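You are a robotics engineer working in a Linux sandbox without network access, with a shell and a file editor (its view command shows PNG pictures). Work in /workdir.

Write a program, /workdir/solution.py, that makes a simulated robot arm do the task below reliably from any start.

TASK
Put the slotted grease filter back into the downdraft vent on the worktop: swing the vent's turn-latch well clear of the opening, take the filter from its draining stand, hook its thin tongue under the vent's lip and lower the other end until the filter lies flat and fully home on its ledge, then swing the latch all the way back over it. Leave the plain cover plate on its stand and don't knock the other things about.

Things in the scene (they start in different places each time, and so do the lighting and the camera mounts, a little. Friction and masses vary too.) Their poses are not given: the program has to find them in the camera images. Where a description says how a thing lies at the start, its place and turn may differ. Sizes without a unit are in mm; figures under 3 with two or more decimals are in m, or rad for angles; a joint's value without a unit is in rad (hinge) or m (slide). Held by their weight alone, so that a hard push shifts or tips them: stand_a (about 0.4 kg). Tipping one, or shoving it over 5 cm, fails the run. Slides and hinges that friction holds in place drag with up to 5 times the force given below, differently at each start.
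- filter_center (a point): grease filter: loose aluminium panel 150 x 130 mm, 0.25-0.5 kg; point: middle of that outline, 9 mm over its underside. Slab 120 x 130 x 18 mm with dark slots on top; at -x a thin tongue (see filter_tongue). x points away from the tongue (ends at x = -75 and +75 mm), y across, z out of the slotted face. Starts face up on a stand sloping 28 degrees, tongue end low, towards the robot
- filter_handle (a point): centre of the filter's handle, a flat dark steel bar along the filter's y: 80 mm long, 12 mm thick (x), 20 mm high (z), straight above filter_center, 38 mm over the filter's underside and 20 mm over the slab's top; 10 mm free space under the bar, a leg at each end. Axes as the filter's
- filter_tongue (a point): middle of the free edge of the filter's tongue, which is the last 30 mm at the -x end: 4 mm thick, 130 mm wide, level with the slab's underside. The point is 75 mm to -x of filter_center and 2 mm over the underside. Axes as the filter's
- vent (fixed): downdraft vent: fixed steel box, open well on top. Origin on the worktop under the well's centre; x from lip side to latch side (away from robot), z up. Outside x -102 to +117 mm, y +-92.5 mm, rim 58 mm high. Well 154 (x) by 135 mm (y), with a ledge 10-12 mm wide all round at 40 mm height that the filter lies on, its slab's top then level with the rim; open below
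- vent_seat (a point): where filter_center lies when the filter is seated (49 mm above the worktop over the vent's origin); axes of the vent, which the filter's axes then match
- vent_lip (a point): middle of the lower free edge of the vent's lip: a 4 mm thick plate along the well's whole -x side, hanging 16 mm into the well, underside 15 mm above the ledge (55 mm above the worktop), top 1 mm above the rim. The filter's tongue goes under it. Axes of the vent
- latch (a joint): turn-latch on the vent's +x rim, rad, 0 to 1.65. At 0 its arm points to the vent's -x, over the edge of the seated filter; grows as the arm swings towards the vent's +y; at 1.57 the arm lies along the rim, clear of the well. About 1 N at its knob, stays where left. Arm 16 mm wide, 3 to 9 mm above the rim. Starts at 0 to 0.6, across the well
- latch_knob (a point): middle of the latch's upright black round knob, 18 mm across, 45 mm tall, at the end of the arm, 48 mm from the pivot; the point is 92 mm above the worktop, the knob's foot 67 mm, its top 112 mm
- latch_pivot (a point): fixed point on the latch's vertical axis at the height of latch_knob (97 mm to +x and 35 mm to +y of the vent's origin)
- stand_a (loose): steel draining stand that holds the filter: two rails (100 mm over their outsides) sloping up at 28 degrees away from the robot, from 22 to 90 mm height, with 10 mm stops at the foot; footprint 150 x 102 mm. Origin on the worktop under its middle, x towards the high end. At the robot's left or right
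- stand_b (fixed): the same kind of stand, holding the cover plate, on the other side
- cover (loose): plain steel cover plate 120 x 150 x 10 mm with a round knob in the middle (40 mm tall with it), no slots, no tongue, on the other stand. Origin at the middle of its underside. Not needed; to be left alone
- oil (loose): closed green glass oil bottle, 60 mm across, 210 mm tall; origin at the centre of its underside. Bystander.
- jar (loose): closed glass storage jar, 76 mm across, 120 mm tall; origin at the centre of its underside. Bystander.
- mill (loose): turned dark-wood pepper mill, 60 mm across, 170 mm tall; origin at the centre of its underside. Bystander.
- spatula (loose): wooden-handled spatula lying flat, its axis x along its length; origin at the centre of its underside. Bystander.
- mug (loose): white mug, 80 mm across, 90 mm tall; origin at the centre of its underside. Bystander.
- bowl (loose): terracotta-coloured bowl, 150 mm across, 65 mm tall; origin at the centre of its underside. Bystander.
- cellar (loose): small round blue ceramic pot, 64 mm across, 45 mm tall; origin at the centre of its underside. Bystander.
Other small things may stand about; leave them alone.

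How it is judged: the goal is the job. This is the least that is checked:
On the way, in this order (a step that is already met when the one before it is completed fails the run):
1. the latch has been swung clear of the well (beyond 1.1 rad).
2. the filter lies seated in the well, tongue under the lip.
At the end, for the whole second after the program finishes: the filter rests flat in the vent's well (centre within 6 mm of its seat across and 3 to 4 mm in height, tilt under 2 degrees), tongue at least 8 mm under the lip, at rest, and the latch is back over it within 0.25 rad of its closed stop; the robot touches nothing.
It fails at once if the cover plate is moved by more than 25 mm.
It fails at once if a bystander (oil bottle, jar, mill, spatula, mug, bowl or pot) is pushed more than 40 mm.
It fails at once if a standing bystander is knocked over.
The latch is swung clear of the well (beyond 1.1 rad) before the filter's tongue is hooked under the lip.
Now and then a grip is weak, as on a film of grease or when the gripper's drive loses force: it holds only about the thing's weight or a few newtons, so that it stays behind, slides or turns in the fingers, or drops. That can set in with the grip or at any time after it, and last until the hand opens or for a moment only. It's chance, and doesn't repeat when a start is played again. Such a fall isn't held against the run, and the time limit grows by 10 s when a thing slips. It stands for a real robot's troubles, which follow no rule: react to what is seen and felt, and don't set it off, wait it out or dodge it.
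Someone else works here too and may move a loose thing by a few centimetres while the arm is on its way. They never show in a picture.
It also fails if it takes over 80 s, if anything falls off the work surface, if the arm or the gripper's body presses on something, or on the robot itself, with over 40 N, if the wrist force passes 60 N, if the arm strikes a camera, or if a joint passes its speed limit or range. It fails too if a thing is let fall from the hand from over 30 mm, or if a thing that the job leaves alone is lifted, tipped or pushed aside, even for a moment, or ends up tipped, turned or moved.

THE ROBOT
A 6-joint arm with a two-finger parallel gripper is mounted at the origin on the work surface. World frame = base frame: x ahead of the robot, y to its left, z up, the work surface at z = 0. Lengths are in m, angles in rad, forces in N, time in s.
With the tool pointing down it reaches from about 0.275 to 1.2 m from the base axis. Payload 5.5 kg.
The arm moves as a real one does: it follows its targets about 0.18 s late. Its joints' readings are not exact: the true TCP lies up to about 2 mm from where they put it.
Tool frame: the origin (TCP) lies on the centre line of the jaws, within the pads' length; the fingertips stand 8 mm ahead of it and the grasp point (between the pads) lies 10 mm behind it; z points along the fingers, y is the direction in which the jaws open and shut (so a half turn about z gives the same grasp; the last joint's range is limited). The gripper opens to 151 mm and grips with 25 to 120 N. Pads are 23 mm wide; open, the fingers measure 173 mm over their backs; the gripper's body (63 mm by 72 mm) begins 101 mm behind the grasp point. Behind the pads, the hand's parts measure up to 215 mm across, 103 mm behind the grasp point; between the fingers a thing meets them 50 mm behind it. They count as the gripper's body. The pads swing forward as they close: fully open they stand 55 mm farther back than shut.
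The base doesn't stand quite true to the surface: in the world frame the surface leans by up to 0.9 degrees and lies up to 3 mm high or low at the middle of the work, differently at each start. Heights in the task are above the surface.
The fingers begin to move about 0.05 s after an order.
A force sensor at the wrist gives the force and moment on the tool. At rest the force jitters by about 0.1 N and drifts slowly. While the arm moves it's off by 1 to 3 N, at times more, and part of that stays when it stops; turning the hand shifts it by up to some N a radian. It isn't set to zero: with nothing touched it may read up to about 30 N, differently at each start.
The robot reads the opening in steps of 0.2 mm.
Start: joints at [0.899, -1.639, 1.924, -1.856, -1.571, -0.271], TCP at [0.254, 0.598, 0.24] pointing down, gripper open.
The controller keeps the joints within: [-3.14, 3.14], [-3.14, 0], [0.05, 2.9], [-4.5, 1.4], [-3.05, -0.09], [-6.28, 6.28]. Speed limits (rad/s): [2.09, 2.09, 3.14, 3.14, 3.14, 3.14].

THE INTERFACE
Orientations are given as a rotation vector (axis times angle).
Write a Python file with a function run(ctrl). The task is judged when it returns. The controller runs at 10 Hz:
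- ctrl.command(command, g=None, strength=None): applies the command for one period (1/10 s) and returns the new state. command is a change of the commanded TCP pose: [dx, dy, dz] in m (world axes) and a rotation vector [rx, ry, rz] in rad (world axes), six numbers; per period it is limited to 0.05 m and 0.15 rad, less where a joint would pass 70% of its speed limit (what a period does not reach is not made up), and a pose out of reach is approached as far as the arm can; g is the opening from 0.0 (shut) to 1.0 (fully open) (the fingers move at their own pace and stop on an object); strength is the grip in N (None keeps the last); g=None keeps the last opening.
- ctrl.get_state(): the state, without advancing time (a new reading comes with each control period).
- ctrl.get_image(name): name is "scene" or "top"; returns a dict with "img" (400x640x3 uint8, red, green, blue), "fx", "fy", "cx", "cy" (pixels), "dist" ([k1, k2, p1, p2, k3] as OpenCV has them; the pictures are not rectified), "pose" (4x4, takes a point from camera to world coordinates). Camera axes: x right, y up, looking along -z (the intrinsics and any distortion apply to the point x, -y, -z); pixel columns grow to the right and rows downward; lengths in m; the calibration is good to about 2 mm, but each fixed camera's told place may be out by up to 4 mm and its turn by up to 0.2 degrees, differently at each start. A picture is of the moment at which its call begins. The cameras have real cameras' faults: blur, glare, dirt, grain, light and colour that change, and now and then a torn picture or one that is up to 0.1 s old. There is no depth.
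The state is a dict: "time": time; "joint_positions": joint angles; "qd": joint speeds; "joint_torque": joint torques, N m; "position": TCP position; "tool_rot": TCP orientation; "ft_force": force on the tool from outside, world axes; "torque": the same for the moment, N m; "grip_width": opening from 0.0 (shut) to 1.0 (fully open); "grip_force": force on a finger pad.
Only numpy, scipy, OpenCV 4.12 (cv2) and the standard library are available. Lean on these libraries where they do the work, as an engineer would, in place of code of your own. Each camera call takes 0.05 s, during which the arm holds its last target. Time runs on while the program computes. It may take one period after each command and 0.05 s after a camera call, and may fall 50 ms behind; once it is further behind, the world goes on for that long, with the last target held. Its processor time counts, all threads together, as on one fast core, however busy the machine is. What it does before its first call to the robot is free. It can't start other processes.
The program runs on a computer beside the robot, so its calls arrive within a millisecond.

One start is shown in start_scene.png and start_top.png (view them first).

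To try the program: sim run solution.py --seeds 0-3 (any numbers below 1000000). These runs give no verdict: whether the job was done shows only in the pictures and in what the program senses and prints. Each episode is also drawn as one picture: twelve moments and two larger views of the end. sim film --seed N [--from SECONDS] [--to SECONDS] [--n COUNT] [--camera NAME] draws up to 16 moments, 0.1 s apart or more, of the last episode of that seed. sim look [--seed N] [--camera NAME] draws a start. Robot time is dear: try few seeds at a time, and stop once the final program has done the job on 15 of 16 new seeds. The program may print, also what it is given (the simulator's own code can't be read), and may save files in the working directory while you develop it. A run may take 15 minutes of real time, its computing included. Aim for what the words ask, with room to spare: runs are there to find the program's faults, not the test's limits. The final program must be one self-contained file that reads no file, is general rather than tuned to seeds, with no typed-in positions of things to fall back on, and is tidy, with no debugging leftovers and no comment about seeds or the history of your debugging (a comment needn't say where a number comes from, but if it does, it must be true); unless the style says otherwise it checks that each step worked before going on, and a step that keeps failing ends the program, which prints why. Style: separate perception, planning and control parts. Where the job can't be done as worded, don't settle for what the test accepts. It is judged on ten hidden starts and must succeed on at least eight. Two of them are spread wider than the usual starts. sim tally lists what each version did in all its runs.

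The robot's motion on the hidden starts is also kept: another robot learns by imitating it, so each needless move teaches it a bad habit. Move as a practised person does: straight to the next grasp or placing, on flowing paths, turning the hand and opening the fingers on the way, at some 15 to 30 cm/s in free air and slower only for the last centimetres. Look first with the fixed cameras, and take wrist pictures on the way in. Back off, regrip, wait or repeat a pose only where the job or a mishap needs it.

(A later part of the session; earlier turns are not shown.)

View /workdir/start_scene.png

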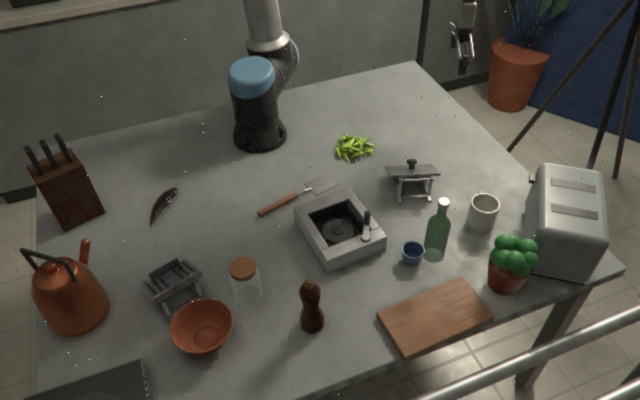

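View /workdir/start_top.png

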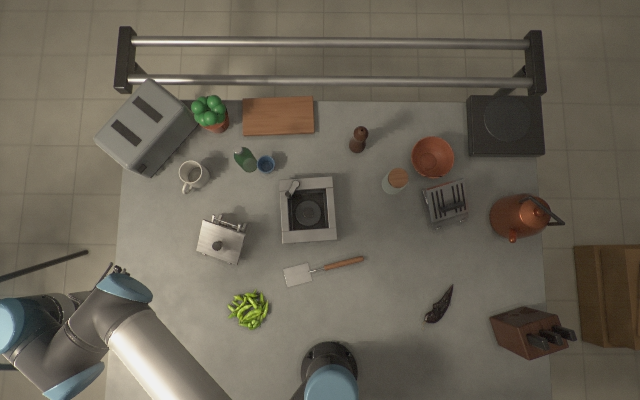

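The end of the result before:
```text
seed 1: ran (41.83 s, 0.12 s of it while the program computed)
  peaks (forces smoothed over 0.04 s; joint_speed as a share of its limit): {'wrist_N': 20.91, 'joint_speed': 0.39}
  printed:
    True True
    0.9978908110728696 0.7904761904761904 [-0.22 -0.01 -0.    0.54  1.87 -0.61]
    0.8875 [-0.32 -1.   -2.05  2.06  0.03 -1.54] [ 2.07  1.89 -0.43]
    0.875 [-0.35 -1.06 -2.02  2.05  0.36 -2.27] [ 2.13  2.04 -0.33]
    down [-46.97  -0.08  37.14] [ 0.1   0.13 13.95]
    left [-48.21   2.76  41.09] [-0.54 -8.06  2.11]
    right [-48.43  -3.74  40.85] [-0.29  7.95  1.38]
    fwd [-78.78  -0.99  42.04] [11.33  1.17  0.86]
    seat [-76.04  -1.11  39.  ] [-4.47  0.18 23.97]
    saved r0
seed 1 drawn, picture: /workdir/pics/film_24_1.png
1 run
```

View /workdir/pics/film_24_1.png

```bash
cd /workdir; python3 -c "import matplotlib; print(matplotlib.__version__)"; cat > pl.py <<'E'
import pickle,sys,numpy as np
np.set_printoptions(precision=2,suppress=True,linewidth=220)
r=pickle.load(open(f'data/r{sys.argv[1]}.pkl','rb')); m={i:n for n,i in r['marks']}; print(r['marks'])
p=r['s0']['position'].copy()
a,b=float(sys.argv[2]),float(sys.argv[3])
for i,(c,g,s) in enumerate(r['log']):
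    p=p+c[:3]
    if a<=s['time']<=b: print('%d %.2f'%(i,s['time']),(s['position']*1e3).round(1),((p-s['position'])*1e3).round(1),s['ft_force'].round(1),s['torque'],'w%.1f f%.0f'%(s['grip_width']*151,s['grip_force']),m.get(i,''))
E
python3 pl.py 0 0 100
```

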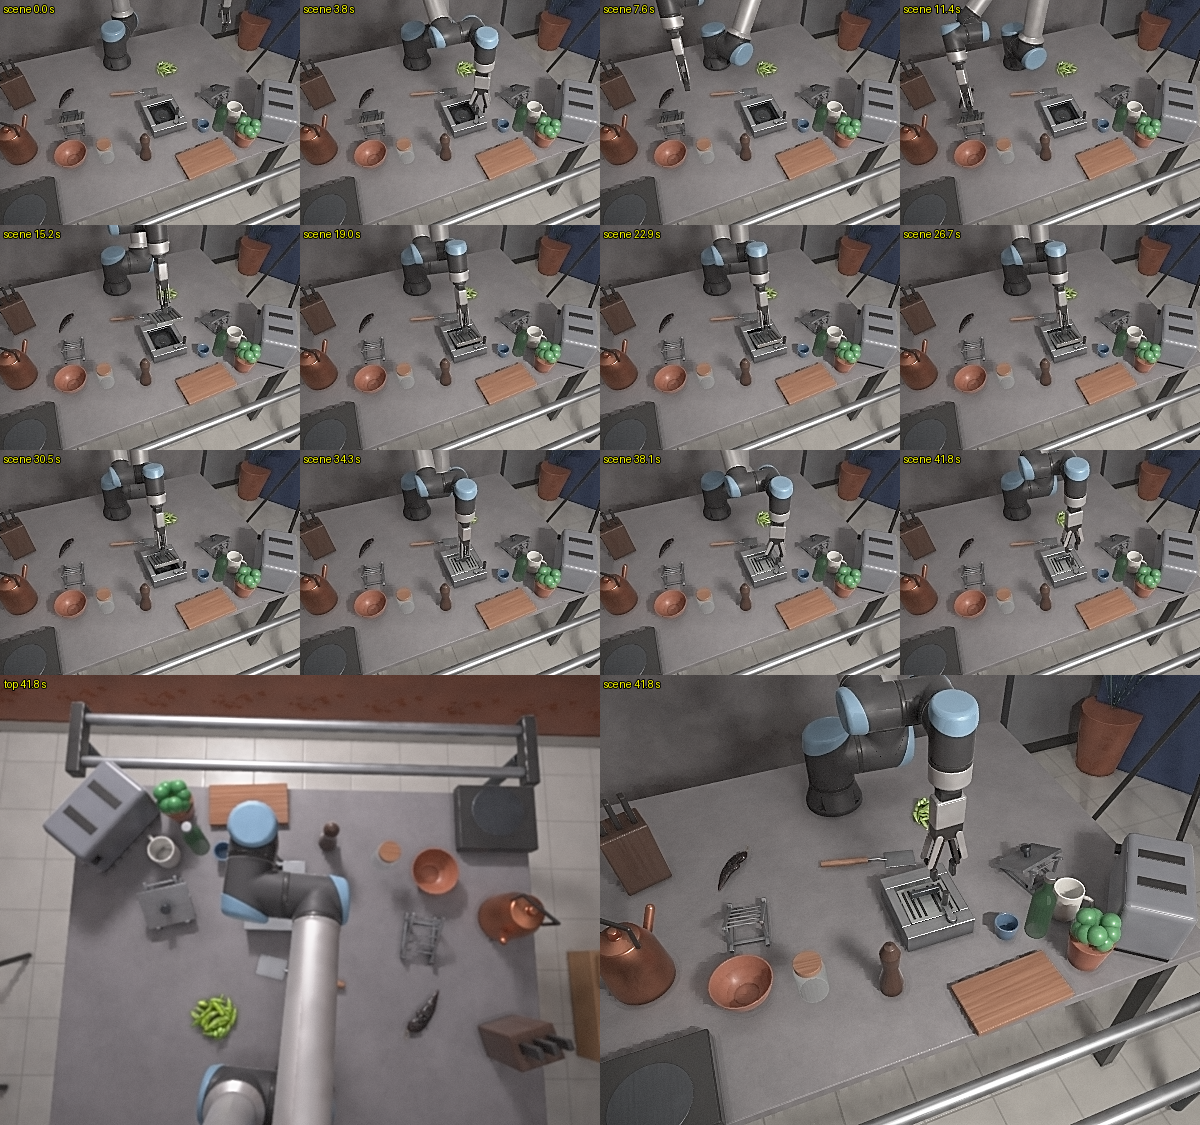

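```text
[('latch', 31), ('grip', 96), ('lift', 108), ('down', 164), ('left', 212), ('right', 231), ('fwd', 253), ('lower', 304), ('seat', 328), ('close', 358)]
0 0.42 [253.9 598.1 240. ] [ 4.1 -4.9  0.1] [  1.7 -13.1  -6.2] [-0.06  0.14 -0.18] w146.5 f0 
1 0.53 [256.5 595.1 240. ] [ 10.4 -12.4   0.3] [  1.5 -12.3  -6.1] [-0.01  0.18 -0.17] w134.6 f0 
2 0.62 [262.6 587.8 240.2] [ 17.6 -21.    0.5] [  1.4 -12.1  -6.6] [ 0.01  0.19 -0.18] w118.9 f0 
3 0.72 [273.1 575.7 240.5] [ 24.9 -30.    0.6] [  1.3 -12.7  -8.1] [ 0.01  0.2  -0.17] w100.1 f0 
4 0.82 [287.6 558.8 241. ] [ 28.1 -34.2   0.7] [  1.8 -13.1  -7. ] [-0.08  0.11 -0.16] w80.7 f0 
5 0.93 [304.2 539.3 241.5] [ 29.2 -35.8   0.7] [  1.6 -13.1  -7.4] [-0.13  0.05 -0.15] w64.6 f0 
6 1.02 [321.5 518.7 241.9] [ 29.6 -36.4   0.7] [  2.  -13.4  -6.5] [-0.15  0.03 -0.14] w48.7 f0 
7 1.12 [339.2 497.9 242.4] [ 29.7 -36.6   0.7] [  2.3 -13.2  -6.7] [-0.16  0.02 -0.13] w40.0 f0 
8 1.23 [356.9 476.8 242.9] [ 29.7 -36.7   0.7] [  2.  -12.9  -6.3] [-0.17  0.02 -0.12] w40.0 f0 
9 1.32 [374.6 455.7 243.3] [ 29.8 -36.7   0.7] [  3.2 -12.6  -5.9] [-0.17 -0.   -0.11] w40.0 f0 
10 1.43 [392.2 434.6 243.7] [ 29.8 -36.8   0.8] [  4.7 -12.1  -7. ] [-0.18 -0.01 -0.09] w40.0 f0 
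11 1.52 [410.  413.6 244.2] [ 29.8 -36.8   0.8] [  3.2 -12.6  -6.1] [-0.17 -0.02 -0.08] w40.0 f0 
12 1.62 [427.7 392.5 244.7] [ 29.9 -36.9   0.8] [  2.5 -11.7  -7. ] [-0.17 -0.02 -0.05] w40.0 f0 
13 1.73 [445.4 371.4 245.2] [ 29.9 -36.9   0.8] [  2.2 -12.5  -6.5] [-0.16 -0.04 -0.05] w40.0 f0 
14 1.82 [463.1 350.3 245.7] [ 29.9 -36.9   0.8] [  3.5 -11.4  -5.1] [-0.16 -0.05 -0.03] w40.0 f0 
15 1.93 [480.8 329.2 246.1] [ 29.9 -37.    0.8] [  3.9 -12.1  -5.9] [-0.16 -0.05 -0.02] w40.0 f0 
16 2.02 [498.5 308.1 246.6] [ 29.9 -37.    0.7] [  2.9 -12.   -6.8] [-0.16 -0.06 -0.01] w40.0 f0 
17 2.12 [516.3 287.  247.1] [ 30.  -37.    0.7] [  2.7 -10.5  -6.3] [-0.16 -0.07  0.02] w40.0 f0 
18 2.23 [533.9 265.9 247.5] [ 30.  -37.    0.8] [  4.9 -10.6  -6.6] [-0.16 -0.07  0.02] w40.0 f0 
19 2.33 [551.7 244.8 248.1] [ 30.  -37.    0.7] [  3.5 -11.3  -5.9] [-0.16 -0.09  0.03] w40.0 f0 
20 2.42 [569.4 223.7 248.6] [ 30.  -37.    0.7] [  2.9 -11.9  -6.4] [-0.14 -0.09  0.06] w40.0 f0 
21 2.52 [586.9 202.9 248.7] [ 25.9 -32.1  -5.2] [  3.1 -10.7  -4.7] [-0.22 -0.18  0.07] w40.0 f0 
22 2.62 [602.1 184.6 245.7] [ 19.5 -24.4 -14.2] [  3.7 -11.3  -4.5] [-0.28 -0.22  0.08] w40.0 f0 
23 2.73 [613.8 170.6 237.6] [ 12.2 -15.6 -24.4] [  3.9 -12.9  -4.8] [-0.29 -0.25  0.09] w40.0 f0 
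24 2.83 [621.2 161.6 223.5] [  4.8  -6.6 -34.9] [  3.6 -12.1  -4.8] [-0.3  -0.23  0.1 ] w40.0 f0 
25 2.92 [624.9 157.3 203.7] [  1.2  -2.3 -39.7] [  2.8 -11.5  -5.4] [-0.21 -0.19  0.09] w40.0 f0 
26 3.02 [626.1 155.7 181. ] [ -0.   -0.8 -37.9] [  3.3 -11.7  -6.3] [-0.15 -0.14  0.09] w40.0 f0 
27 3.12 [626.3 155.2 159. ] [ -0.3  -0.2 -33.2] [  3.  -11.4  -6.3] [-0.14 -0.13  0.08] w40.0 f0 
28 3.23 [626.2 155.  139.6] [ -0.2  -0.  -27.4] [  3.7 -10.7  -7.6] [-0.13 -0.12  0.09] w40.0 f0 
29 3.33 [626.1 155.  123.8] [ -0.1   0.  -19.1] [  2.6 -10.6  -7.5] [-0.12 -0.1   0.09] w40.0 f0 
30 3.42 [626.  155.  112.3] [  0.    0.  -12.7] [  3.5 -10.4  -7. ] [-0.12 -0.11  0.09] w40.0 f0 
31 3.52 [626.  155.2 104.8] [ 1.4  2.2 -7.7] [  2.2 -11.   -7.1] [-0.17 -0.1   0.08] w40.0 f0 latch
32 3.62 [626.7 156.4 100.2] [ 2.9  4.3 -3.1] [  3.  -11.3  -7.4] [-0.17 -0.09  0.09] w40.0 f0 
33 3.73 [628.3 158.8  98.2] [ 4.4  5.9 -1.1] [  3.2 -10.8  -7.1] [-0.16 -0.08  0.09] w40.0 f0 
34 3.83 [630.9 162.2  97.4] [ 6.   7.2 -0.4] [  2.9 -11.3  -6.9] [-0.16 -0.08  0.09] w40.0 f0 
35 3.92 [634.1 166.   97.1] [ 6.8  6.3 -0.2] [ -2.1 -13.1  -3.4] [-0.92  1.68  0.01] w40.0 f2 
36 4.03 [637.9 169.6  97. ] [ 7.3  5.2 -0.1] [ -2.6 -12.6  -3.1] [-0.76  1.68  0.02] w40.0 f2 
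37 4.12 [641.9 172.5  97. ] [ 7.6  4.3 -0.1] [ -0.8 -13.5  -3.3] [-0.83  1.38  0.02] w40.0 f2 
38 4.22 [646.2 174.9  96.9] [ 7.9  3.6 -0. ] [  0.7 -14.3  -4.8] [-1.07  0.98  0.04] w40.0 f2 
39 4.33 [650.7 176.8  96.8] [ 8.2  2.8 -0. ] [  1.2 -15.1  -5. ] [-1.39  0.67  0.05] w40.0 f2 
40 4.42 [655.5 178.2  96.8] [ 8.3  2.1 -0.1] [  1.8 -17.   -4.9] [-1.73  0.47  0.06] w40.0 f2 
41 4.53 [660.2 179.1  96.8] [ 8.5  1.3 -0. ] [  2.5 -15.8  -5.5] [-1.69  0.61  0.04] w40.0 f2 
42 4.62 [664.9 179.7  96.6] [7.4 0.7 0. ] [  2.1 -16.4  -5.7] [-1.6   0.74  0.01] w40.0 f1 
43 4.72 [669.  179.9  96.5] [5.8 0.3 0.1] [  1.2 -16.3  -5.6] [-1.49  0.81 -0.01] w40.0 f1 
44 4.83 [672.2 179.8  96.5] [3.8 0.2 0.2] [  1.  -15.6  -6.3] [-1.37  0.87 -0.02] w40.0 f1 
45 4.92 [674.1 179.8  96.7] [1.9 0.2 5.4] [  0.3 -14.9  -9.5] [-0.9   0.89 -0.07] w40.0 f1 
46 5.03 [674.7 179.9  99.5] [ 1.4  0.1 13.6] [ -0.1 -13.5 -10.4] [-0.29  1.05 -0.11] w40.0 f1 
47 5.12 [674.9 180.  106.9] [ 1.1  0.  22.6] [  0.3 -13.5 -10.2] [-0.23  1.06 -0.11] w40.0 f1 
48 5.22 [675.4 180.  119.6] [ 0.6  0.  31.8] [  3.2 -12.4  -7.4] [-0.18 -0.04 -0.09] w40.0 f0 
49 5.33 [676.1 180.  137.7] [-0.1  0.  35.6] [  2.2 -13.3  -6.5] [-0.16 -0.03 -0.1 ] w40.0 f0 
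50 5.42 [676.4 180.  158.1] [-0.4  0.  37.1] [  2.8 -13.3  -7.6] [-0.17 -0.02 -0.1 ] w40.0 f0 
51 5.53 [676.5 180.  179.5] [-0.5  0.  37.6] [  3.5 -13.1  -5.9] [-0.16 -0.02 -0.11] w40.0 f0 
52 5.62 [676.4 179.5 201. ] [-3.4 -5.6 32.6] [  3.  -11.9  -5.8] [-0.06 -0.09 -0.1 ] w40.0 f0 
53 5.72 [674.7 176.  219.9] [ -7.8 -14.4  24.6] [  3.5 -11.7  -5.9] [ 0.01 -0.12 -0.1 ] w40.0 f0 
54 5.83 [670.5 167.6 234.4] [-12.8 -24.2  15.6] [  3.4 -11.8  -5.5] [ 0.03 -0.11 -0.1 ] w40.0 f0 
55 5.92 [663.4 153.3 243.8] [-17.9 -34.4   6.2] [  3.  -11.3  -6.2] [ 0.05 -0.07 -0.1 ] w40.0 f0 
56 6.03 [653.6 133.3 248.1] [-20.3 -39.    1.9] [  3.5 -12.6  -5.7] [-0.06  0.05 -0.1 ] w40.0 f0 
57 6.12 [642.3 110.5 249.7] [-21.1 -40.6   0.3] [  3.2 -12.1  -6.2] [-0.12  0.16 -0.11] w40.0 f0 
58 6.22 [630.4  86.6 250.3] [-21.4 -41.1  -0.3] [  2.7 -11.8  -5.7] [-0.13  0.25 -0.1 ] w40.0 f0 
59 6.33 [618.3  62.2 250.5] [-21.5 -41.2  -0.5] [  2.2 -13.2  -7. ] [-0.14  0.33 -0.11] w40.0 f0 
60 6.42 [606.1  37.8 250.5] [-21.5 -41.3  -0.5] [  3.8 -12.1  -5.7] [-0.13  0.4  -0.11] w40.0 f0 
61 6.53 [593.9  13.4 250.5] [-21.5 -41.3  -0.5] [  3.1 -13.5  -6. ] [-0.12  0.47 -0.12] w40.0 f0 
62 6.62 [581.7 -11.1 250.5] [-21.4 -41.3  -0.5] [  3.1 -12.9  -6.4] [-0.11  0.54 -0.12] w40.0 f0 
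63 6.72 [569.5 -35.5 250.4] [-21.4 -41.3  -0.4] [  2.2 -14.2  -5.3] [-0.11  0.61 -0.12] w40.0 f0 
64 6.83 [557.3 -60.  250.4] [-21.4 -41.3  -0.4] [  2.1 -12.8  -7. ] [-0.1   0.68 -0.12] w40.0 f0 
65 6.92 [545.1 -84.4 250.3] [-21.4 -41.4  -0.3] [  1.3 -12.5  -6.1] [-0.09  0.75 -0.13] w40.0 f0 
66 7.03 [ 532.9 -108.8  250.2] [-21.4 -41.4  -0.2] [  2.  -13.1  -5.7] [-0.07  0.82 -0.13] w40.0 f0 
67 7.12 [ 520.7 -133.2  250.2] [-21.4 -41.5  -0.2] [  1.8 -11.9  -4.9] [-0.06  0.89 -0.13] w40.0 f0 
68 7.22 [ 508.5 -157.6  250.1] [-21.4 -41.6  -0.1] [  2.  -13.8  -7. ] [-0.05  0.96 -0.14] w40.0 f0 
69 7.33 [ 496.4 -182.   250. ] [-21.5 -41.7  -0. ] [  1.7 -13.9  -5.5] [-0.04  1.03 -0.14] w40.0 f0 
70 7.42 [ 484.3 -206.3  249.9] [-21.5 -41.8   0.1] [  2.  -13.2  -5.8] [-0.02  1.1  -0.13] w40.0 f0 
71 7.53 [ 472.1 -230.7  249.8] [-21.5 -41.9   0.2] [  1.4 -13.6  -6.3] [-0.01  1.15 -0.14] w40.0 f0 
72 7.62 [ 460.  -255.1  249.8] [-21.6 -41.9   0.2] [  1.2 -13.3  -6. ] [ 0.01  1.23 -0.14] w40.0 f0 
73 7.72 [ 447.9 -279.5  249.7] [-21.7 -42.    0.3] [  2.3 -13.6  -5.4] [ 0.01  1.29 -0.15] w40.0 f0 
74 7.92 [ 429.4 -315.8  249.5] [-12.4 -24.   -4.7] [  1.8 -13.3  -4.6] [ 0.11  1.32 -0.11] w40.0 f0 
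75 8.03 [ 422.8 -329.3  246.8] [-11.9 -22.8 -12.3] [  1.4 -12.1  -4.5] [ 0.04  1.36 -0.15] w40.0 f0 
76 8.12 [ 416.3 -342.4  239.7] [ -8.4 -15.8 -20.7] [  2.  -13.8  -4.7] [-0.06  1.46 -0.21] w40.0 f0 
77 8.22 [ 411.6 -351.8  227.7] [ -3.7  -6.4 -29.3] [  0.8 -13.9  -4.9] [-0.09  1.5  -0.23] w40.0 f0 
78 8.32 [ 409.3 -356.4  211.1] [ -1.4  -1.8 -33.4] [  0.9 -13.2  -5.2] [-0.    1.51 -0.2 ] w40.0 f0 
79 8.43 [ 408.4 -358.   192.1] [ -0.5  -0.2 -29.9] [  1.7 -13.6  -5.8] [ 0.06  1.55 -0.17] w40.0 f0 
80 8.53 [ 408.1 -358.3  174.8] [ -0.2   0.1 -22.9] [  1.4 -13.2  -6.8] [ 0.07  1.57 -0.15] w40.0 f0 
81 8.62 [ 407.9 -358.3  161.4] [ -0.    0.1 -14.6] [  2.1 -12.7  -6.5] [ 0.09  1.57 -0.15] w40.0 f0 
82 8.72 [ 407.9 -358.2  152.8] [ 0. -0. -6.] [  1.9 -13.1  -6.9] [ 0.09  1.59 -0.13] w40.0 f0 
83 8.82 [ 407.9 -358.1  148.9] [ 0.  -0.1 -2.1] [  1.7 -13.5  -6. ] [ 0.09  1.54 -0.14] w40.0 f0 
84 9.03 [ 408.  -358.2  146.9] [ 1.  -0.2 -2.3] [  1.6 -13.3  -5.6] [ 0.08  1.51 -0.15] w40.0 f0 
85 9.12 [ 408.7 -358.4  145.5] [ 2.7 -0.3 -5.4] [  1.2 -13.2  -5.1] [ 0.08  1.5  -0.14] w40.0 f0 
86 9.22 [ 410.2 -358.7  142.4] [ 4.5 -0.5 -9. ] [  2.1 -13.   -5. ] [ 0.09  1.49 -0.15] w40.0 f0 
87 9.32 [ 412.8 -359.1  137.3] [  6.2  -0.7 -12.3] [  1.3 -13.1  -5. ] [ 0.09  1.5  -0.15] w40.0 f0 
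88 9.43 [ 416.4 -359.6  130.4] [  6.8  -0.7 -13.4] [  1.5 -13.   -5.6] [ 0.08  1.5  -0.15] w40.0 f0 
89 9.53 [ 420.3 -360.1  122.7] [  6.8  -0.7 -13.2] [  1.3 -13.2  -5.8] [ 0.08  1.49 -0.13] w40.0 f0 
90 9.62 [ 424.2 -360.6  115.1] [  6.5  -0.7 -12.7] [  1.7 -13.7  -5.1] [ 0.08  1.49 -0.14] w40.0 f0 
91 9.72 [ 428.  -361.1  107.7] [  6.4  -0.7 -12.4] [  2.  -13.6  -5.7] [ 0.09  1.5  -0.15] w40.0 f0 
92 9.82 [ 431.6 -361.6  100.6] [  5.5  -0.6 -10.7] [  2.1 -13.1  -5.4] [ 0.08  1.49 -0.14] w40.0 f0 
93 9.93 [ 434.7 -361.9   94.5] [ 4.2 -0.5 -8. ] [  1.6 -13.2  -6. ] [ 0.08  1.5  -0.15] w40.0 f0 
94 10.03 [ 437.1 -362.1   89.7] [ 2.7 -0.4 -5.1] [  2.  -13.3  -5.9] [ 0.07  1.49 -0.15] w40.0 f0 
95 10.12 [ 438.7 -362.3   86.7] [ 1.2 -0.2 -2.1] [  2.1 -13.2  -5.4] [ 0.07  1.49 -0.14] w40.0 f0 
96 10.22 [ 439.4 -362.4   85.5] [ 0.4 -0.1 -0.8] [  2.1 -13.3  -5.7] [ 0.09  1.48 -0.16] w33.5 f0 grip
97 10.32 [ 439.6 -362.5   84.9] [ 0.2 -0.  -0.3] [  2.  -13.4  -5.6] [ 0.08  1.49 -0.15] w17.6 f0 
98 10.43 [ 440.4 -363.5   86. ] [-0.6  1.  -1.3] [  1.3 -10.6   8.5] [ 0.57 -0.82  0.41] w7.0 f94 
99 10.53 [ 440.4 -363.4   85.9] [-0.6  0.9 -1.3] [-0.9 -9.  11.1] [ 1.05 -0.54  0.63] w7.0 f94 
100 10.62 [ 440.4 -363.5   86. ] [-0.6  0.9 -1.3] [-1.2 -8.5 11.8] [ 1.19 -0.47  0.7 ] w7.0 f94 
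101 10.72 [ 440.4 -363.4   85.9] [-0.6  0.9 -1.3] [-1.4 -8.5 11.8] [ 1.22 -0.45  0.7 ] w7.0 f94 
102 10.82 [ 440.4 -363.5   86. ] [-0.6  1.  -1.3] [-1.6 -8.3 11.9] [ 1.24 -0.43  0.73] w7.0 f94 
103 10.93 [ 440.4 -363.4   85.9] [-0.6  0.9 -1.3] [-1.4 -8.4 12.1] [ 1.25 -0.43  0.72] w7.0 f94 
104 11.03 [ 440.4 -363.5   85.9] [-0.6  0.9 -1.3] [-1.2 -8.2 12.1] [ 1.24 -0.43  0.72] w7.0 f94 
105 11.12 [ 440.4 -363.5   85.9] [-0.6  1.  -1.3] [-1.3 -8.3 12.1] [ 1.25 -0.43  0.72] w7.0 f94 
106 11.22 [ 440.4 -363.5   86. ] [-0.6  1.  -1.3] [-1.5 -8.5 12. ] [ 1.25 -0.43  0.71] w7.0 f94 
107 11.32 [ 440.4 -363.5   86. ] [-0.6  1.  -1.4] [-1.2 -8.5 12.1] [ 1.25 -0.43  0.73] w7.0 f94 
108 11.43 [ 440.3 -363.3   86.1] [-0.5  0.8  3.3] [  4.5 -14.2  -2. ] [-0.41  0.06 -0.2 ] w6.7 f92 lift
109 11.53 [ 439.7 -362.3   87.4] [ 0.1 -0.2 11.3] [  1.6 -13.4 -10.8] [ 0.26  2.4  -0.13] w6.7 f93 
110 11.62 [ 439.6 -362.1   93.5] [ 0.2 -0.4 19.3] [  1.5 -13.6 -10.6] [ 0.2   2.3  -0.15] w6.7 f93 
111 11.72 [ 439.6 -362.2  104.3] [ 0.2 -0.3 27.3] [  1.5 -13.9 -10.1] [ 0.2   2.31 -0.14] w6.7 f93 
112 11.82 [ 439.7 -362.4  119.4] [ 0.1 -0.1 31. ] [  2.  -12.9  -9.5] [ 0.18  2.26 -0.14] w6.7 f93 
113 11.93 [ 439.7 -362.7  136.8] [ 0.1  0.1 32.3] [  2.1 -13.3  -8.8] [ 0.18  2.22 -0.15] w6.7 f93 
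114 12.03 [ 439.8 -362.8  155.2] [ 0.   0.3 32.7] [  2.7 -13.7  -9.3] [ 0.16  2.21 -0.15] w6.7 f93 
115 12.12 [ 439.8 -362.8  173.8] [ 0.   0.3 32.9] [  2.4 -13.1  -9.9] [ 0.18  2.2  -0.14] w6.7 f93 
116 12.22 [ 439.8 -362.8  192.6] [ 0.   0.3 32.9] [  1.4 -12.6  -8.2] [ 0.18  2.19 -0.14] w6.7 f93 
117 12.32 [ 439.8 -362.9  211.3] [ 0.   0.3 32.9] [  2.4 -13.7  -9.7] [ 0.18  2.21 -0.14] w6.7 f93 
118 12.43 [ 439.8 -362.9  230.2] [ 0.   0.3 32.9] [  1.6 -13.6  -8.6] [ 0.18  2.2  -0.14] w6.7 f93 
119 12.53 [ 439.8 -362.8  248.9] [ 0.   0.3 32.9] [  1.4 -13.2  -8.7] [ 0.17  2.2  -0.15] w6.7 f93 
120 12.62 [ 439.9 -362.4  267.4] [ 1.7  5.6 28.5] [  1.5 -14.   -8.5] [ 0.03  2.2  -0.23] w6.7 f93 
121 12.72 [ 441.  -359.2  283.7] [ 4.3 13.9 21.6] [  0.9 -15.1  -7.8] [-0.05  2.18 -0.26] w6.7 f93 
122 12.82 [ 443.5 -351.2  296.1] [ 7.1 23.1 13.9] [  1.3 -14.5  -7.8] [-0.08  2.17 -0.28] w6.7 f93 
123 12.93 [ 447.8 -337.9  304. ] [10.  32.8  6. ] [  2.1 -14.5  -7.2] [-0.1   2.15 -0.28] w6.7 f93 
124 13.03 [ 453.7 -319.3  307.6] [11.3 37.1  2.4] [  0.8 -13.6  -8.2] [ 0.04  2.13 -0.2 ] w6.7 f93 
125 13.12 [ 460.5 -297.8  308.9] [11.7 38.6  1.1] [  2.1 -12.5  -8.3] [ 0.09  2.1  -0.17] w6.7 f93 
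126 13.22 [ 467.6 -275.3  309.3] [11.8 39.1  0.7] [  2.9 -13.5  -8.9] [ 0.1   2.07 -0.15] w6.7 f93 
127 13.32 [ 474.7 -252.6  309.4] [11.9 39.3  0.6] [  2.4 -12.7  -9.7] [ 0.1   2.02 -0.14] w6.7 f93 
128 13.43 [ 481.9 -229.7  309.4] [11.9 39.4  0.6] [  2.2 -13.8  -9.9] [ 0.08  2.   -0.15] w6.7 f93 
129 13.53 [ 489.1 -206.8  309.4] [12.  39.4  0.6] [  1.9 -13.5 -10.3] [ 0.07  1.97 -0.15] w6.7 f93 
130 13.62 [ 496.2 -183.8  309.3] [12.  39.4  0.7] [  2.4 -13.6  -9.2] [ 0.05  1.93 -0.15] w6.7 f93 
131 13.72 [ 503.4 -161.   309.4] [12.  39.5  0.6] [  2.  -13.6  -9.9] [ 0.04  1.9  -0.13] w6.7 f93 
132 13.82 [ 510.5 -138.   309.4] [12.1 39.6  0.6] [  2.8 -13.5 -10.6] [ 0.03  1.86 -0.14] w6.7 f93 
133 13.93 [ 517.7 -115.1  309.4] [12.1 39.6  0.6] [  2.  -13.1  -9.2] [ 0.01  1.82 -0.13] w6.7 f93 
134 14.03 [524.9 -92.2 309.4] [12.2 39.7  0.6] [  1.8 -13.8  -9.9] [ 0.    1.78 -0.14] w6.7 f93 
135 14.12 [532.  -69.4 309.4] [12.2 39.8  0.6] [  2.3 -13.2  -9.4] [ 0.    1.74 -0.13] w6.7 f93 
136 14.22 [539.2 -46.5 309.5] [12.2 39.8  0.5] [  1.5 -13.5  -7.7] [-0.04  1.7  -0.13] w6.7 f93 
137 14.32 [546.4 -23.6 309.5] [12.3 39.9  0.5] [  1.6 -12.9  -8.8] [-0.03  1.67 -0.13] w6.7 f93 
138 14.43 [553.6  -0.7 309.5] [12.3 40.   0.5] [  2.4 -13.3  -9.6] [-0.05  1.64 -0.13] w6.7 f93 
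139 14.53 [560.7  22.2 309.6] [12.3 40.   0.4] [  1.6 -12.6  -9.5] [-0.06  1.58 -0.13] w6.7 f93 
140 14.62 [567.8  44.7 309.3] [10.6 34.7 -3.9] [  2.7 -12.   -8.4] [ 0.05  1.46 -0.09] w6.7 f93 
141 14.72 [574.   64.5 306.9] [  8.   26.4 -10.6] [  2.3 -12.3  -8.4] [ 0.13  1.38 -0.05] w6.7 f93 
142 14.82 [578.7  79.7 300.6] [  5.1  17.  -18. ] [  3.  -12.4  -8.1] [ 0.16  1.33 -0.04] w6.7 f93 
143 14.93 [581.8  89.5 290. ] [  2.    7.2 -25.8] [  2.6 -12.4  -8.2] [ 0.17  1.33 -0.03] w6.7 f93 
144 15.03 [583.2  94.1 275.1] [  0.6   2.6 -29.2] [  2.6 -13.5  -8.7] [ 0.04  1.38 -0.07] w6.7 f93 
145 15.12 [583.7  95.8 257.9] [  0.2   0.9 -30.3] [  2.1 -13.1  -9.1] [-0.03  1.44 -0.1 ] w6.7 f93 
146 15.22 [583.9  96.3 240. ] [ -0.    0.3 -30.7] [  2.2 -13.1 -10. ] [-0.07  1.46 -0.12] w6.7 f93 
147 15.32 [583.9  96.6 221.8] [ -0.1   0.1 -30.8] [  2.5 -13.4 -10. ] [-0.09  1.45 -0.12] w6.7 f93 
148 15.43 [583.9  96.6 203.5] [ -0.1   0.  -30.8] [  2.5 -14.   -8.3] [-0.09  1.47 -0.13] w6.7 f93 
149 15.53 [584.   96.6 185.3] [ -0.2   0.  -30.9] [  1.8 -12.5  -9.1] [-0.09  1.46 -0.13] w6.7 f93 
150 15.62 [583.9  96.7 167.2] [ -0.    0.  -26.6] [  1.6 -13.2 -10.1] [-0.08  1.51 -0.12] w6.7 f93 
< truncated lines 153-243 >
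...  0.4] [ 2.4 -6.8 -8.5] [2.36 1.29 0.49] w6.7 f93 
242 25.02 [584.5  95.   93.4] [ 0.4 -0.8  0.4] [ 2.7 -5.7 -8. ] [2.8  1.25 0.61] w6.7 f93 
243 25.12 [584.5  95.   93.4] [ 0.4 -0.8  0.4] [ 2.5 -5.2 -8. ] [2.98 1.23 0.65] w6.7 f93 
244 25.23 [584.5  95.   93.4] [ 0.3 -0.7  0.4] [ 2.5 -5.2 -7.9] [3.03 1.22 0.66] w6.7 f93 
245 25.32 [584.5  95.   93.4] [ 0.3 -0.4  0.4] [ 3.  -5.5 -8. ] [2.92 1.21 0.64] w6.7 f93 
246 25.43 [584.5  95.2  93.4] [0.4 0.4 0.4] [ 2.7 -7.6 -9. ] [2.07 1.27 0.43] w6.7 f93 
247 25.52 [584.4  95.5  93.3] [0.5 1.  0.5] [  2.6 -11.1  -9.8] [0.73 1.46 0.08] w6.7 f93 
248 25.62 [584.5  96.   93.3] [0.5 1.3 0.5] [  2.5 -13.2  -9.5] [-0.11  1.45 -0.14] w6.7 f93 
249 25.73 [584.5  96.7  93.3] [0.5 1.  0.5] [  2.6 -13.   -9.4] [-0.08  1.47 -0.12] w6.7 f93 
250 25.82 [584.5  97.3  93.4] [0.4 0.4 0.4] [  2.5 -13.1  -9.2] [-0.07  1.47 -0.12] w6.7 f93 
251 25.93 [584.5  97.6  93.3] [0.4 0.1 0.5] [  2.7 -12.8  -9.3] [-0.08  1.46 -0.13] w6.7 f93 
252 26.02 [584.5  97.7  93.4] [ 0.4 -0.   0.4] [  2.4 -13.   -9.5] [-0.09  1.47 -0.12] w6.7 f93 
253 26.12 [584.4  97.8  93.3] [-0.3 -0.   0.5] [  2.7 -12.8  -9.4] [-0.09  1.44 -0.12] w6.7 f93 fwd
254 26.23 [584.1  97.7  93.4] [-0.7  0.   0.4] [  2.5 -13.   -9.4] [-0.09  1.46 -0.12] w6.7 f93 
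255 26.32 [583.4  97.8  93.3] [-0.9 -0.   0.5] [  2.8 -12.9  -9.4] [-0.09  1.47 -0.13] w6.7 f93 
256 26.43 [582.7  97.8  93.4] [-0.9 -0.   0.5] [  2.4 -13.3  -9.5] [-0.09  1.47 -0.12] w6.7 f93 
257 26.52 [581.9  97.8  93.4] [-1.  -0.   0.5] [  2.3 -13.2  -9.6] [-0.09  1.46 -0.13] w6.7 f93 
258 26.62 [581.1  97.8  93.4] [-0.9 -0.1  0.5] [  2.3 -13.1  -9.4] [-0.09  1.47 -0.13] w6.7 f93 
259 26.73 [580.3  97.8  93.4] [-1.  -0.   0.4] [  2.3 -13.2  -9.3] [-0.09  1.46 -0.12] w6.7 f93 
260 26.82 [579.5  97.8  93.4] [-1.  -0.   0.4] [  2.2 -13.3  -9.3] [-0.09  1.46 -0.12] w6.7 f93 
261 26.93 [578.7  97.9  93.4] [-0.9 -0.1  0.5] [  2.4 -13.2  -8.8] [-0.09  1.47 -0.12] w6.7 f93 
262 27.02 [577.9  97.8  93.4] [-1.  -0.   0.4] [  2.5 -13.   -9.5] [-0.08  1.46 -0.13] w6.7 f93 
263 27.12 [577.1  97.9  93.4] [-0.9 -0.1  0.5] [  2.3 -13.5  -9.3] [-0.09  1.47 -0.13] w6.7 f93 
264 27.23 [576.2  97.9  93.4] [-0.9 -0.1  0.5] [  2.5 -13.4  -9.6] [-0.08  1.47 -0.14] w6.7 f93 
265 27.32 [575.5  97.9  93.5] [-1.  -0.1  0.4] [  2.5 -13.2  -9.6] [-0.09  1.47 -0.13] w6.7 f93 
266 27.43 [574.7  97.9  93.4] [-1.  -0.   0.4] [  2.5 -13.   -9.4] [-0.09  1.47 -0.13] w6.7 f93 
267 27.52 [573.9  97.9  93.5] [-1.  -0.1  0.5] [  2.1 -13.3  -9.4] [-0.09  1.47 -0.12] w6.7 f93 
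268 27.62 [573.1  97.9  93.5] [-1.  -0.1  0.5] [  2.5 -13.2  -9.3] [-0.1   1.46 -0.13] w6.7 f93 
269 27.73 [572.3  97.9  93.5] [-1.  -0.   0.4] [  2.4 -13.   -9.4] [-0.08  1.47 -0.12] w6.7 f93 
270 27.82 [571.5  97.9  93.5] [-1.  -0.   0.5] [  2.2 -13.   -8.9] [-0.08  1.48 -0.12] w6.7 f93 
271 27.93 [570.7  97.9  93.5] [-1.  -0.   0.4] [  2.4 -13.1  -9.1] [-0.08  1.48 -0.13] w6.7 f93 
272 28.02 [569.9  98.   93.5] [-0.9 -0.   0.5] [  2.5 -12.9  -9.4] [-0.09  1.47 -0.12] w6.7 f93 
273 28.12 [569.1  97.9  93.5] [-1.  -0.   0.4] [  2.6 -13.2  -9.3] [-0.08  1.47 -0.13] w6.7 f93 
274 28.23 [568.3  98.   93.5] [-1.  -0.   0.4] [  2.7 -13.1  -9.3] [-0.09  1.46 -0.13] w6.7 f93 
275 28.32 [567.5  98.   93.5] [-1.  -0.   0.4] [  2.8 -13.4  -9.4] [-0.09  1.46 -0.13] w6.7 f93 
276 28.43 [566.7  98.   93.5] [-1.  -0.   0.4] [  2.3 -13.6  -9.4] [-0.08  1.47 -0.12] w6.7 f93 
277 28.52 [565.9  98.   93.5] [-1.  -0.   0.4] [  2.5 -13.3  -9.2] [-0.08  1.47 -0.12] w6.7 f93 
278 28.62 [565.1  98.   93.5] [-1.  -0.1  0.5] [  2.5 -13.4  -9.6] [-0.09  1.46 -0.13] w6.7 f93 
279 28.73 [564.3  98.   93.5] [-0.9 -0.   0.5] [  2.1 -13.2  -9.5] [-0.09  1.47 -0.13] w6.7 f93 
280 28.82 [563.5  98.   93.6] [-1.  -0.   0.4] [  2.5 -13.1  -9.5] [-0.09  1.47 -0.13] w6.7 f93 
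281 28.93 [562.7  98.   93.6] [-1.   0.   0.4] [  2.4 -13.1  -9.4] [-0.1   1.47 -0.12] w6.7 f93 
282 29.02 [561.9  98.1  93.6] [-1.  -0.1  0.5] [  2.7 -12.9  -9.3] [-0.08  1.47 -0.13] w6.7 f93 
283 29.12 [561.1  98.1  93.6] [-1.  -0.   0.4] [  2.6 -12.8  -9.5] [-0.08  1.47 -0.13] w6.7 f93 
284 29.23 [560.3  98.1  93.5] [-0.9 -0.   0.5] [  2.1 -12.7  -9.5] [-0.09  1.46 -0.13] w6.7 f93 
285 29.32 [559.5  98.1  93.5] [-0.9 -0.   0.5] [  2.1 -13.4  -9.7] [-0.09  1.47 -0.13] w6.7 f93 
286 29.43 [558.7  98.1  93.6] [-0.9 -0.   0.5] [  2.3 -13.1  -9.2] [-0.09  1.47 -0.12] w6.7 f93 
287 29.52 [557.9  98.1  93.6] [-1.  -0.   0.4] [  2.3 -13.1  -9.3] [-0.09  1.47 -0.12] w6.7 f93 
288 29.62 [557.1  98.1  93.6] [-1.  -0.   0.5] [  2.6 -13.2  -9.4] [-0.08  1.47 -0.12] w6.7 f93 
289 29.73 [556.3  98.1  93.6] [-1.  -0.   0.4] [  3.4 -12.9  -9.2] [-0.03  1.05 -0.05] w6.7 f93 
290 29.82 [555.8  98.2  93.9] [-1.3 -0.1  0.2] [  5.5 -12.9  -9.1] [0.1  0.17 0.07] w6.7 f93 
291 29.93 [555.3  98.1  94.2] [-1.6 -0.  -0.2] [  7.6 -12.5  -8.6] [ 0.22 -0.79  0.18] w6.7 f93 
292 30.02 [554.8  98.1  94.5] [-1.9 -0.  -0.4] [ 10.  -12.2  -8.2] [ 0.35 -1.8   0.28] w6.7 f93 
293 30.12 [554.4  98.1  94.8] [-1.5  0.  -0.8] [ 12.  -11.7  -8. ] [ 0.44 -2.68  0.32] w6.7 f93 
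294 30.23 [554.2  98.1  95. ] [-1.3 -0.  -0.9] [ 13.1 -11.8  -8.4] [ 0.48 -3.1   0.34] w6.7 f93 
295 30.32 [554.1  98.2  95.1] [-1.2 -0.  -1. ] [ 13.4 -11.5  -8.6] [ 0.48 -3.25  0.34] w6.7 f93 
296 30.43 [554.1  98.1  95.1] [-1.1 -0.  -1. ] [ 13.7 -11.8  -8.6] [ 0.49 -3.3   0.34] w6.7 f93 
297 30.52 [554.1  98.1  95.1] [-0.5 -0.  -1. ] [ 13.1 -11.5  -8.4] [ 0.49 -3.1   0.34] w6.7 f93 
298 30.62 [554.3  98.2  95. ] [ 0.1 -0.1 -0.9] [ 11.5 -11.7  -8.5] [ 0.44 -2.41  0.31] w6.7 f94 
299 30.73 [554.7  98.2  94.7] [ 0.5 -0.1 -0.6] [  9.5 -11.9  -8.8] [ 0.37 -1.58  0.25] w6.7 f94 
300 30.82 [555.1  98.1  94.4] [ 0.8 -0.1 -0.4] [  7.5 -12.3  -9.2] [ 0.19 -0.65  0.17] w6.7 f94 
301 30.93 [555.5  98.1  94.2] [ 0.4 -0.  -0.1] [  5.8 -13.   -9.5] [0.01 0.11 0.07] w6.7 f94 
302 31.02 [555.7  98.1  94. ] [ 0.2 -0.   0.1] [  4.7 -13.1  -9.7] [-0.06  0.44  0.03] w6.7 f94 
303 31.12 [555.8  98.1  93.9] [ 0.2 -0.   0.1] [  4.6 -13.1  -9.4] [-0.07  0.55  0.01] w6.7 f94 
304 31.23 [555.8  98.1  93.9] [ 0.1 -0.   0.2] [  4.6 -13.1  -9.3] [-0.06  0.58  0.  ] w6.7 f94 lower
305 31.32 [555.8  98.1  93.9] [ 0.3 -0.  -0.1] [  4.4 -13.   -9.3] [-0.09  0.51  0.01] w6.7 f94 
306 31.43 [555.8  98.1  93.6] [ 0.7 -0.  -0.5] [  4.3 -13.4  -8.9] [-0.14  0.56 -0.  ] w6.7 f94 
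307 31.52 [556.2  98.1  93.3] [ 1. -0. -1.] [  4.3 -13.1  -9.4] [-0.14  0.52  0.  ] w6.7 f94 
308 31.62 [556.6  98.1  92.5] [ 1.4 -0.  -1.4] [  4.1 -13.5  -9.7] [-0.17  0.54  0.  ] w6.7 f94 
309 31.73 [557.3  98.1  91.6] [ 1.6 -0.  -1.6] [  3.4 -13.6  -9.3] [-0.17  0.64 -0.03] w6.7 f94 
310 31.82 [558.2  98.1  90.6] [ 1.7 -0.  -1.6] [  3.4 -13.3  -9.3] [-0.14  0.66 -0.04] w6.7 f94 
311 31.93 [559.   98.1  89.4] [ 1.7 -0.  -1.6] [  3.6 -13.4 -10.1] [-0.12  0.71 -0.05] w6.7 f94 
312 32.02 [559.8  98.1  88.3] [ 1.8 -0.  -1.7] [  3.1 -13.2  -9.8] [-0.1   0.75 -0.06] w6.7 f94 
313 32.12 [560.7  98.1  87.1] [ 1.7 -0.  -1.7] [  3.  -13.5  -9.7] [-0.11  0.78 -0.08] w6.7 f94 
314 32.23 [561.5  98.1  85.9] [ 1.7 -0.1 -1.7] [  2.4 -13.5  -9.6] [-0.11  0.81 -0.1 ] w6.7 f94 
315 32.33 [562.3  98.1  84.7] [ 1.7 -0.1 -1.7] [  2.1 -13.1  -9.3] [-0.1   0.83 -0.11] w6.7 f94 
316 32.42 [563.1  98.   83.5] [ 1.7 -0.  -1.7] [  2.4 -12.7  -9.7] [-0.1   0.78 -0.12] w6.7 f94 
317 32.52 [563.8  98.   82.3] [ 1.6 -0.  -1.7] [  2.6 -13.2  -9.4] [-0.1   0.71 -0.11] w6.7 f94 
318 32.62 [564.6  98.   81.1] [ 1.6 -0.1 -1.8] [  2.5 -13.2  -9.5] [-0.12  0.61 -0.11] w6.7 f94 
319 32.73 [565.3  98.   79.8] [ 1.6 -0.1 -1.8] [  2.6 -13.3  -9.2] [-0.11  0.53 -0.12] w6.7 f94 
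320 32.83 [566.   98.   78.6] [ 1.5 -0.1 -1.8] [  2.8 -13.2  -9.7] [-0.12  0.45 -0.11] w6.7 f94 
321 32.92 [566.7  98.   77.3] [ 1.5 -0.  -1.9] [  2.9 -13.2  -9.2] [-0.12  0.36 -0.11] w6.7 f94 
322 33.02 [567.4  97.9  76.1] [ 1.4 -0.  -1.9] [  2.5 -12.9  -9.4] [-0.12  0.29 -0.12] w6.7 f94 
323 33.12 [568.1  97.9  74.8] [ 1.2 -0.  -1.6] [  2.4 -13.2  -9.8] [-0.14  0.19 -0.12] w6.7 f94 
324 33.23 [568.7  97.9  73.8] [ 0.9 -0.  -1.3] [  2.8 -13.4  -9. ] [-0.13  0.11 -0.11] w6.7 f94 
325 33.33 [569.   97.9  72.9] [ 0.7 -0.  -0.7] [  3.1 -13.3  -9.2] [-0.13  0.05 -0.11] w6.7 f94 
326 33.42 [569.2  98.   72.3] [ 0.5 -0.1 -0.1] [  2.8 -13.1  -9.8] [-0.13  0.02 -0.12] w6.7 f94 
327 33.52 [569.4  97.9  72. ] [ 0.3 -0.   0.2] [  2.6 -12.8  -9.8] [-0.13  0.02 -0.12] w6.7 f94 
328 33.62 [569.5  97.9  71.9] [ 0.3 -0.  -0.5] [  2.6 -13.1  -9.6] [-0.13  0.01 -0.11] w6.7 f94 seat
329 33.73 [569.4  97.9  71.5] [ 0.3 -0.1 -0.9] [  2.9 -13.1  -9.6] [-0.13  0.02 -0.11] w6.7 f94 
330 33.83 [569.4  97.9  70.8] [ 0.3 -0.  -1. ] [  2.7 -13.4  -9.4] [-0.23  0.06 -0.11] w6.7 f94 
331 33.92 [569.8  97.9  70.4] [-0.  -0.  -1.4] [  0.4 -12.9   1.3] [ 0.07  0.94 -0.12] w6.7 f96 
332 34.02 [570.4  97.8  70.3] [-0.6  0.1 -1.3] [ -1.  -13.1   9.7] [ 0.18  1.68 -0.14] w6.7 f97 
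333 34.12 [570.7  97.8  70.3] [-1.   0.1 -1.3] [ -1.6 -12.9  12.8] [ 0.2   1.94 -0.14] w6.7 f98 
334 34.23 [570.8  97.8  70.3] [-1.1  0.1 -1.3] [ -2.  -12.7  13.8] [ 0.21  2.03 -0.15] w6.7 f98 
335 34.33 [570.8  97.7  70.3] [-1.1  0.1 -1.3] [ -1.9 -12.7  14.2] [ 0.21  2.04 -0.15] w6.7 f98 
336 34.42 [570.3  97.8  69.6] [-0.5  0.  -0.6] [  2.5 -13.4  -7.2] [-0.16  0.08 -0.12] w12.9 f0 
337 34.52 [569.7  97.9  69.1] [-0.   0.  -0.1] [  2.9 -13.3  -6.1] [-0.15 -0.01 -0.11] w29.1 f0 
338 34.62 [569.7  97.8  69. ] [-0.   0.  -0.1] [  2.9 -13.3  -5.9] [-0.16 -0.02 -0.11] w40.0 f0 
339 34.73 [569.7  97.9  69. ] [0. 0. 0.] [  2.9 -13.4  -6.1] [-0.16 -0.02 -0.12] w40.0 f0 
340 34.83 [569.7  97.9  69. ] [ 0. -0.  0.] [  3.  -13.4  -6.4] [-0.15 -0.03 -0.11] w40.0 f0 
341 34.92 [569.7  97.9  69. ] [ 0. -0. -0.] [  2.9 -13.2  -6.2] [-0.15 -0.02 -0.12] w40.0 f0 
342 35.02 [569.6  97.9  69.3] [0.1 0.  3.9] [  2.7 -13.6  -6.5] [-0.15  0.   -0.1 ] w40.0 f0 
343 35.12 [569.6  97.9  71.5] [ 0.2 -0.   9.8] [  3.1 -13.1  -6.8] [-0.15 -0.02 -0.11] w40.0 f0 
344 35.23 [569.5  97.9  77.2] [ 0.2 -0.  16.6] [  2.1 -13.6  -6.9] [-0.15 -0.01 -0.12] w40.0 f0 
345 35.33 [569.6  97.9  86.6] [ 0.1  0.  23.6] [  3.4 -13.4  -7.4] [-0.16 -0.01 -0.11] w40.0 f0 
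346 35.42 [570.1  98.1  99.7] [ 3.6  3.1 22.8] [  3.5 -12.7  -5.6] [-0.21  0.03 -0.12] w40.0 f0 
347 35.52 [572.6 100.  112.7] [ 9.1  8.  17.8] [  2.9 -13.9  -5.1] [-0.25  0.1  -0.11] w40.0 f0 
348 35.62 [578.1 104.7 123. ] [15.5 13.6 11.2] [  2.2 -14.2  -5.4] [-0.26  0.11 -0.12] w40.0 f0 
349 35.73 [587.3 112.4 129.7] [22.1 19.4  4. ] [  1.9 -14.4  -5.4] [-0.26  0.11 -0.11] w40.0 f0 
350 35.83 [600.  123.2 132.5] [25.3 22.2  0.5] [  2.8 -12.9  -6.1] [-0.22  0.05 -0.11] w40.0 f0 
351 35.92 [614.7 135.7 133.3] [26.5 23.3 -0.7] [  2.1 -12.6  -5.1] [-0.17  0.01 -0.11] w40.0 f0 
352 36.12 [637.6 155.6 132.6] [15.5 13.6 -2.7] [  2.5 -13.9  -6. ] [-0.19  0.04 -0.11] w40.0 f0 
353 36.23 [646.3 163.  131.1] [14.8 13.  -5.8] [  2.9 -13.2  -6.4] [-0.15 -0.03 -0.1 ] w40.0 f0 
354 36.33 [654.8 170.3 127.9] [10.3  9.1 -9.3] [  3.7 -13.3  -6.1] [-0.09 -0.11 -0.1 ] w40.0 f0 
355 36.42 [660.7 175.4 122.7] [  4.3   4.  -12.8] [  4.2 -13.1  -5.7] [-0.06 -0.13 -0.1 ] w40.0 f0 
356 36.52 [663.6 177.9 115.5] [  1.5   1.4 -12.2] [  3.3 -12.6  -6.4] [-0.11 -0.08 -0.1 ] w40.0 f0 
357 36.62 [664.5 178.9 108.4] [ 0.6  0.5 -9.5] [  2.7 -13.   -6.3] [-0.14 -0.04 -0.1 ] w40.0 f0 
358 36.73 [664.6 179.2 102.9] [-2.3  0.  -6.1] [  3.5 -12.7  -6.3] [-0.15 -0.08 -0.1 ] w40.0 f0 close
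359 36.83 [663.3 179.1  99.3] [-4.9 -0.5 -2.5] [  2.9 -13.3  -7.1] [-0.15 -0.07 -0.1 ] w40.0 f0 
360 36.92 [660.4 178.8  97.7] [-7.1 -1.3 -0.8] [  3.4 -13.   -6.3] [-0.14 -0.07 -0.1 ] w40.0 f0 
361 37.02 [656.3 178.1  97.1] [-9.1 -2.2 -0.2] [  3.1 -12.9  -5.8] [-0.14 -0.07 -0.1 ] w40.0 f0 
362 37.12 [651.4 176.8  97. ] [-8.5 -3.2 -0.1] [  7.2 -11.4  -8. ] [ 0.53 -1.55 -0.06] w40.0 f2 
363 37.23 [646.7 175.2  97.1] [-7.9 -4.3 -0.1] [ 6.5 -8.2 -7.4] [ 1.55 -1.33  0.  ] w40.0 f2 
364 37.33 [642.4 173.   97.2] [-7.3 -5.2 -0.2] [ 5.9 -6.3 -6.7] [ 2.04 -1.14  0.05] w40.0 f2 
365 37.42 [638.3 170.3  97.2] [-6.7 -6.  -0.2] [ 5.8 -4.6 -5.6] [ 2.41 -0.89  0.07] w40.0 f2 
366 37.52 [634.6 167.2  97.3] [-6.1 -6.6 -0.2] [ 5.4 -5.5 -6.1] [ 2.27 -0.72  0.07] w40.0 f2 
367 37.62 [631.1 163.6  97.3] [-5.3 -7.2 -0.1] [ 4.8 -4.5 -4.9] [ 2.36 -0.5   0.09] w40.0 f2 
368 37.73 [628.1 159.8  97.3] [-4.6 -7.7 -0.1] [ 3.9 -4.3 -5.2] [ 2.4  -0.27  0.12] w40.0 f2 
369 37.83 [625.5 155.7  97.3] [-3.8 -8.1 -0.1] [ 2.8 -4.7 -4.1] [ 2.42 -0.03  0.13] w40.0 f2 
370 37.92 [623.3 151.4  97.3] [-3.  -8.4 -0.1] [ 1.7 -4.4 -3.9] [2.41 0.19 0.14] w40.0 f2 
371 38.02 [621.5 146.8  97.3] [-2.1 -8.7 -0. ] [ 0.8 -4.8 -4.1] [2.38 0.45 0.16] w40.0 f2 
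372 38.12 [620.1 142.2  97.2] [-1.2 -8.3  0. ] [ 0.  -4.4 -3.9] [2.31 0.68 0.17] w40.0 f2 
373 38.23 [619.3 137.7  97.2] [-0.6 -7.2  0. ] [ 0.9 -4.7 -4.5] [2.18 0.85 0.18] w40.0 f2 
374 38.33 [618.8 133.9  97.2] [-0.1 -5.6  0.1] [-0.5 -5.6 -3.5] [2.02 0.97 0.2 ] w40.0 f2 
375 38.42 [618.6 130.9  97.1] [ 0.3 -4.   0.1] [-0.5 -4.9 -4. ] [1.88 1.02 0.2 ] w40.0 f2 
376 38.52 [618.5 128.8  97.1] [ 0.4 -2.9  0.1] [-0.5 -5.5 -3.8] [1.77 1.06 0.2 ] w40.0 f2 
377 38.62 [618.6 127.3  97.1] [ 0.5 -2.4  0.1] [-0.4 -5.7 -4.2] [1.71 1.08 0.2 ] w40.0 f2 
378 38.73 [618.7 126.2  97.2] [ 0.5 -2.2  0.1] [-1.2 -5.7 -3.8] [1.68 1.12 0.2 ] w40.0 f2 
379 38.83 [618.8 125.1  97.1] [ 0.6 -2.1  0.1] [-0.6 -5.7 -4.1] [1.66 1.15 0.19] w40.0 f2 
380 38.92 [618.9 124.1  97.1] [ 0.6 -2.1  0.1] [-1.2 -5.9 -4.4] [1.63 1.2  0.2 ] w40.0 f2 
381 39.02 [619.1 123.1  97.1] [ 0.7 -2.1  0.2] [-1.7 -5.6 -4.1] [1.62 1.25 0.21] w40.0 f2 
382 39.12 [619.2 122.1  97.1] [ 0.8 -2.1  0.2] [-1.5 -5.7 -4.1] [1.59 1.3  0.2 ] w40.0 f2 
383 39.23 [619.4 121.2  97.1] [ 0.7 -1.8  0.2] [-1.6 -5.7 -4. ] [1.56 1.33 0.2 ] w40.0 f2 
384 39.33 [619.6 120.4  97.1] [ 0.7 -1.5  0.2] [-2.  -5.5 -4.6] [1.51 1.36 0.21] w40.0 f2 
385 39.42 [619.7 119.7  97. ] [ 0.6 -1.1  0.2] [-2.1 -6.1 -4.7] [1.49 1.38 0.22] w40.0 f2 
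386 39.52 [619.7 119.3  97.2] [ 0.6 -0.7  4.2] [  0.8  -6.6 -10.2] [1.14 0.24 0.15] w40.0 f2 
387 39.62 [619.8 119.   99.5] [ 0.5 -0.4 10.2] [ 2.3 -7.2 -9.9] [ 1.03 -0.14  0.15] w40.0 f1 
388 39.73 [619.8 118.9 105.1] [ 0.5 -0.3 17. ] [  2.   -6.9 -10.3] [ 1.03 -0.12  0.15] w40.0 f1 
389 39.83 [619.9 118.9 114.7] [ 0.4 -0.2 24. ] [ 1.3 -7.7 -9.2] [ 0.75 -0.12  0.15] w40.0 f1 
390 39.92 [620.3 118.6 128.3] [-0.   0.  26.9] [  2.6 -11.   -6.6] [-0.07 -0.15  0.16] w40.0 f0 
391 40.02 [620.6 118.6 143.5] [-0.3  0.  24.1] [  2.2 -10.9  -6.5] [-0.08 -0.15  0.16] w40.0 f0 
392 40.12 [620.7 118.6 157.4] [-0.4  0.  18.5] [ 1.4 -9.8 -5.9] [-0.07 -0.14  0.15] w40.0 f0 
393 40.23 [620.7 118.6 168.1] [-0.3  0.  11.9] [ 2.2 -9.2 -5.9] [-0.07 -0.13  0.15] w40.0 f0 
394 40.33 [620.6 118.6 175.2] [-0.3  0.   4.8] [ 2.2 -9.8 -5.8] [-0.07 -0.14  0.15] w40.0 f0 
395 40.42 [620.5 118.6 178.4] [-0.2  0.   1.6] [  2.3 -10.   -5.7] [-0.07 -0.13  0.15] w40.0 f0 
Traceback (most recent call last):
  File "<string>", line 1, in <module>
    import matplotlib; print(matplotlib.__version__)
    ^^^^^^^^^^^^^^^^^
ModuleNotFoundError: No module named 'matplotlib'
```

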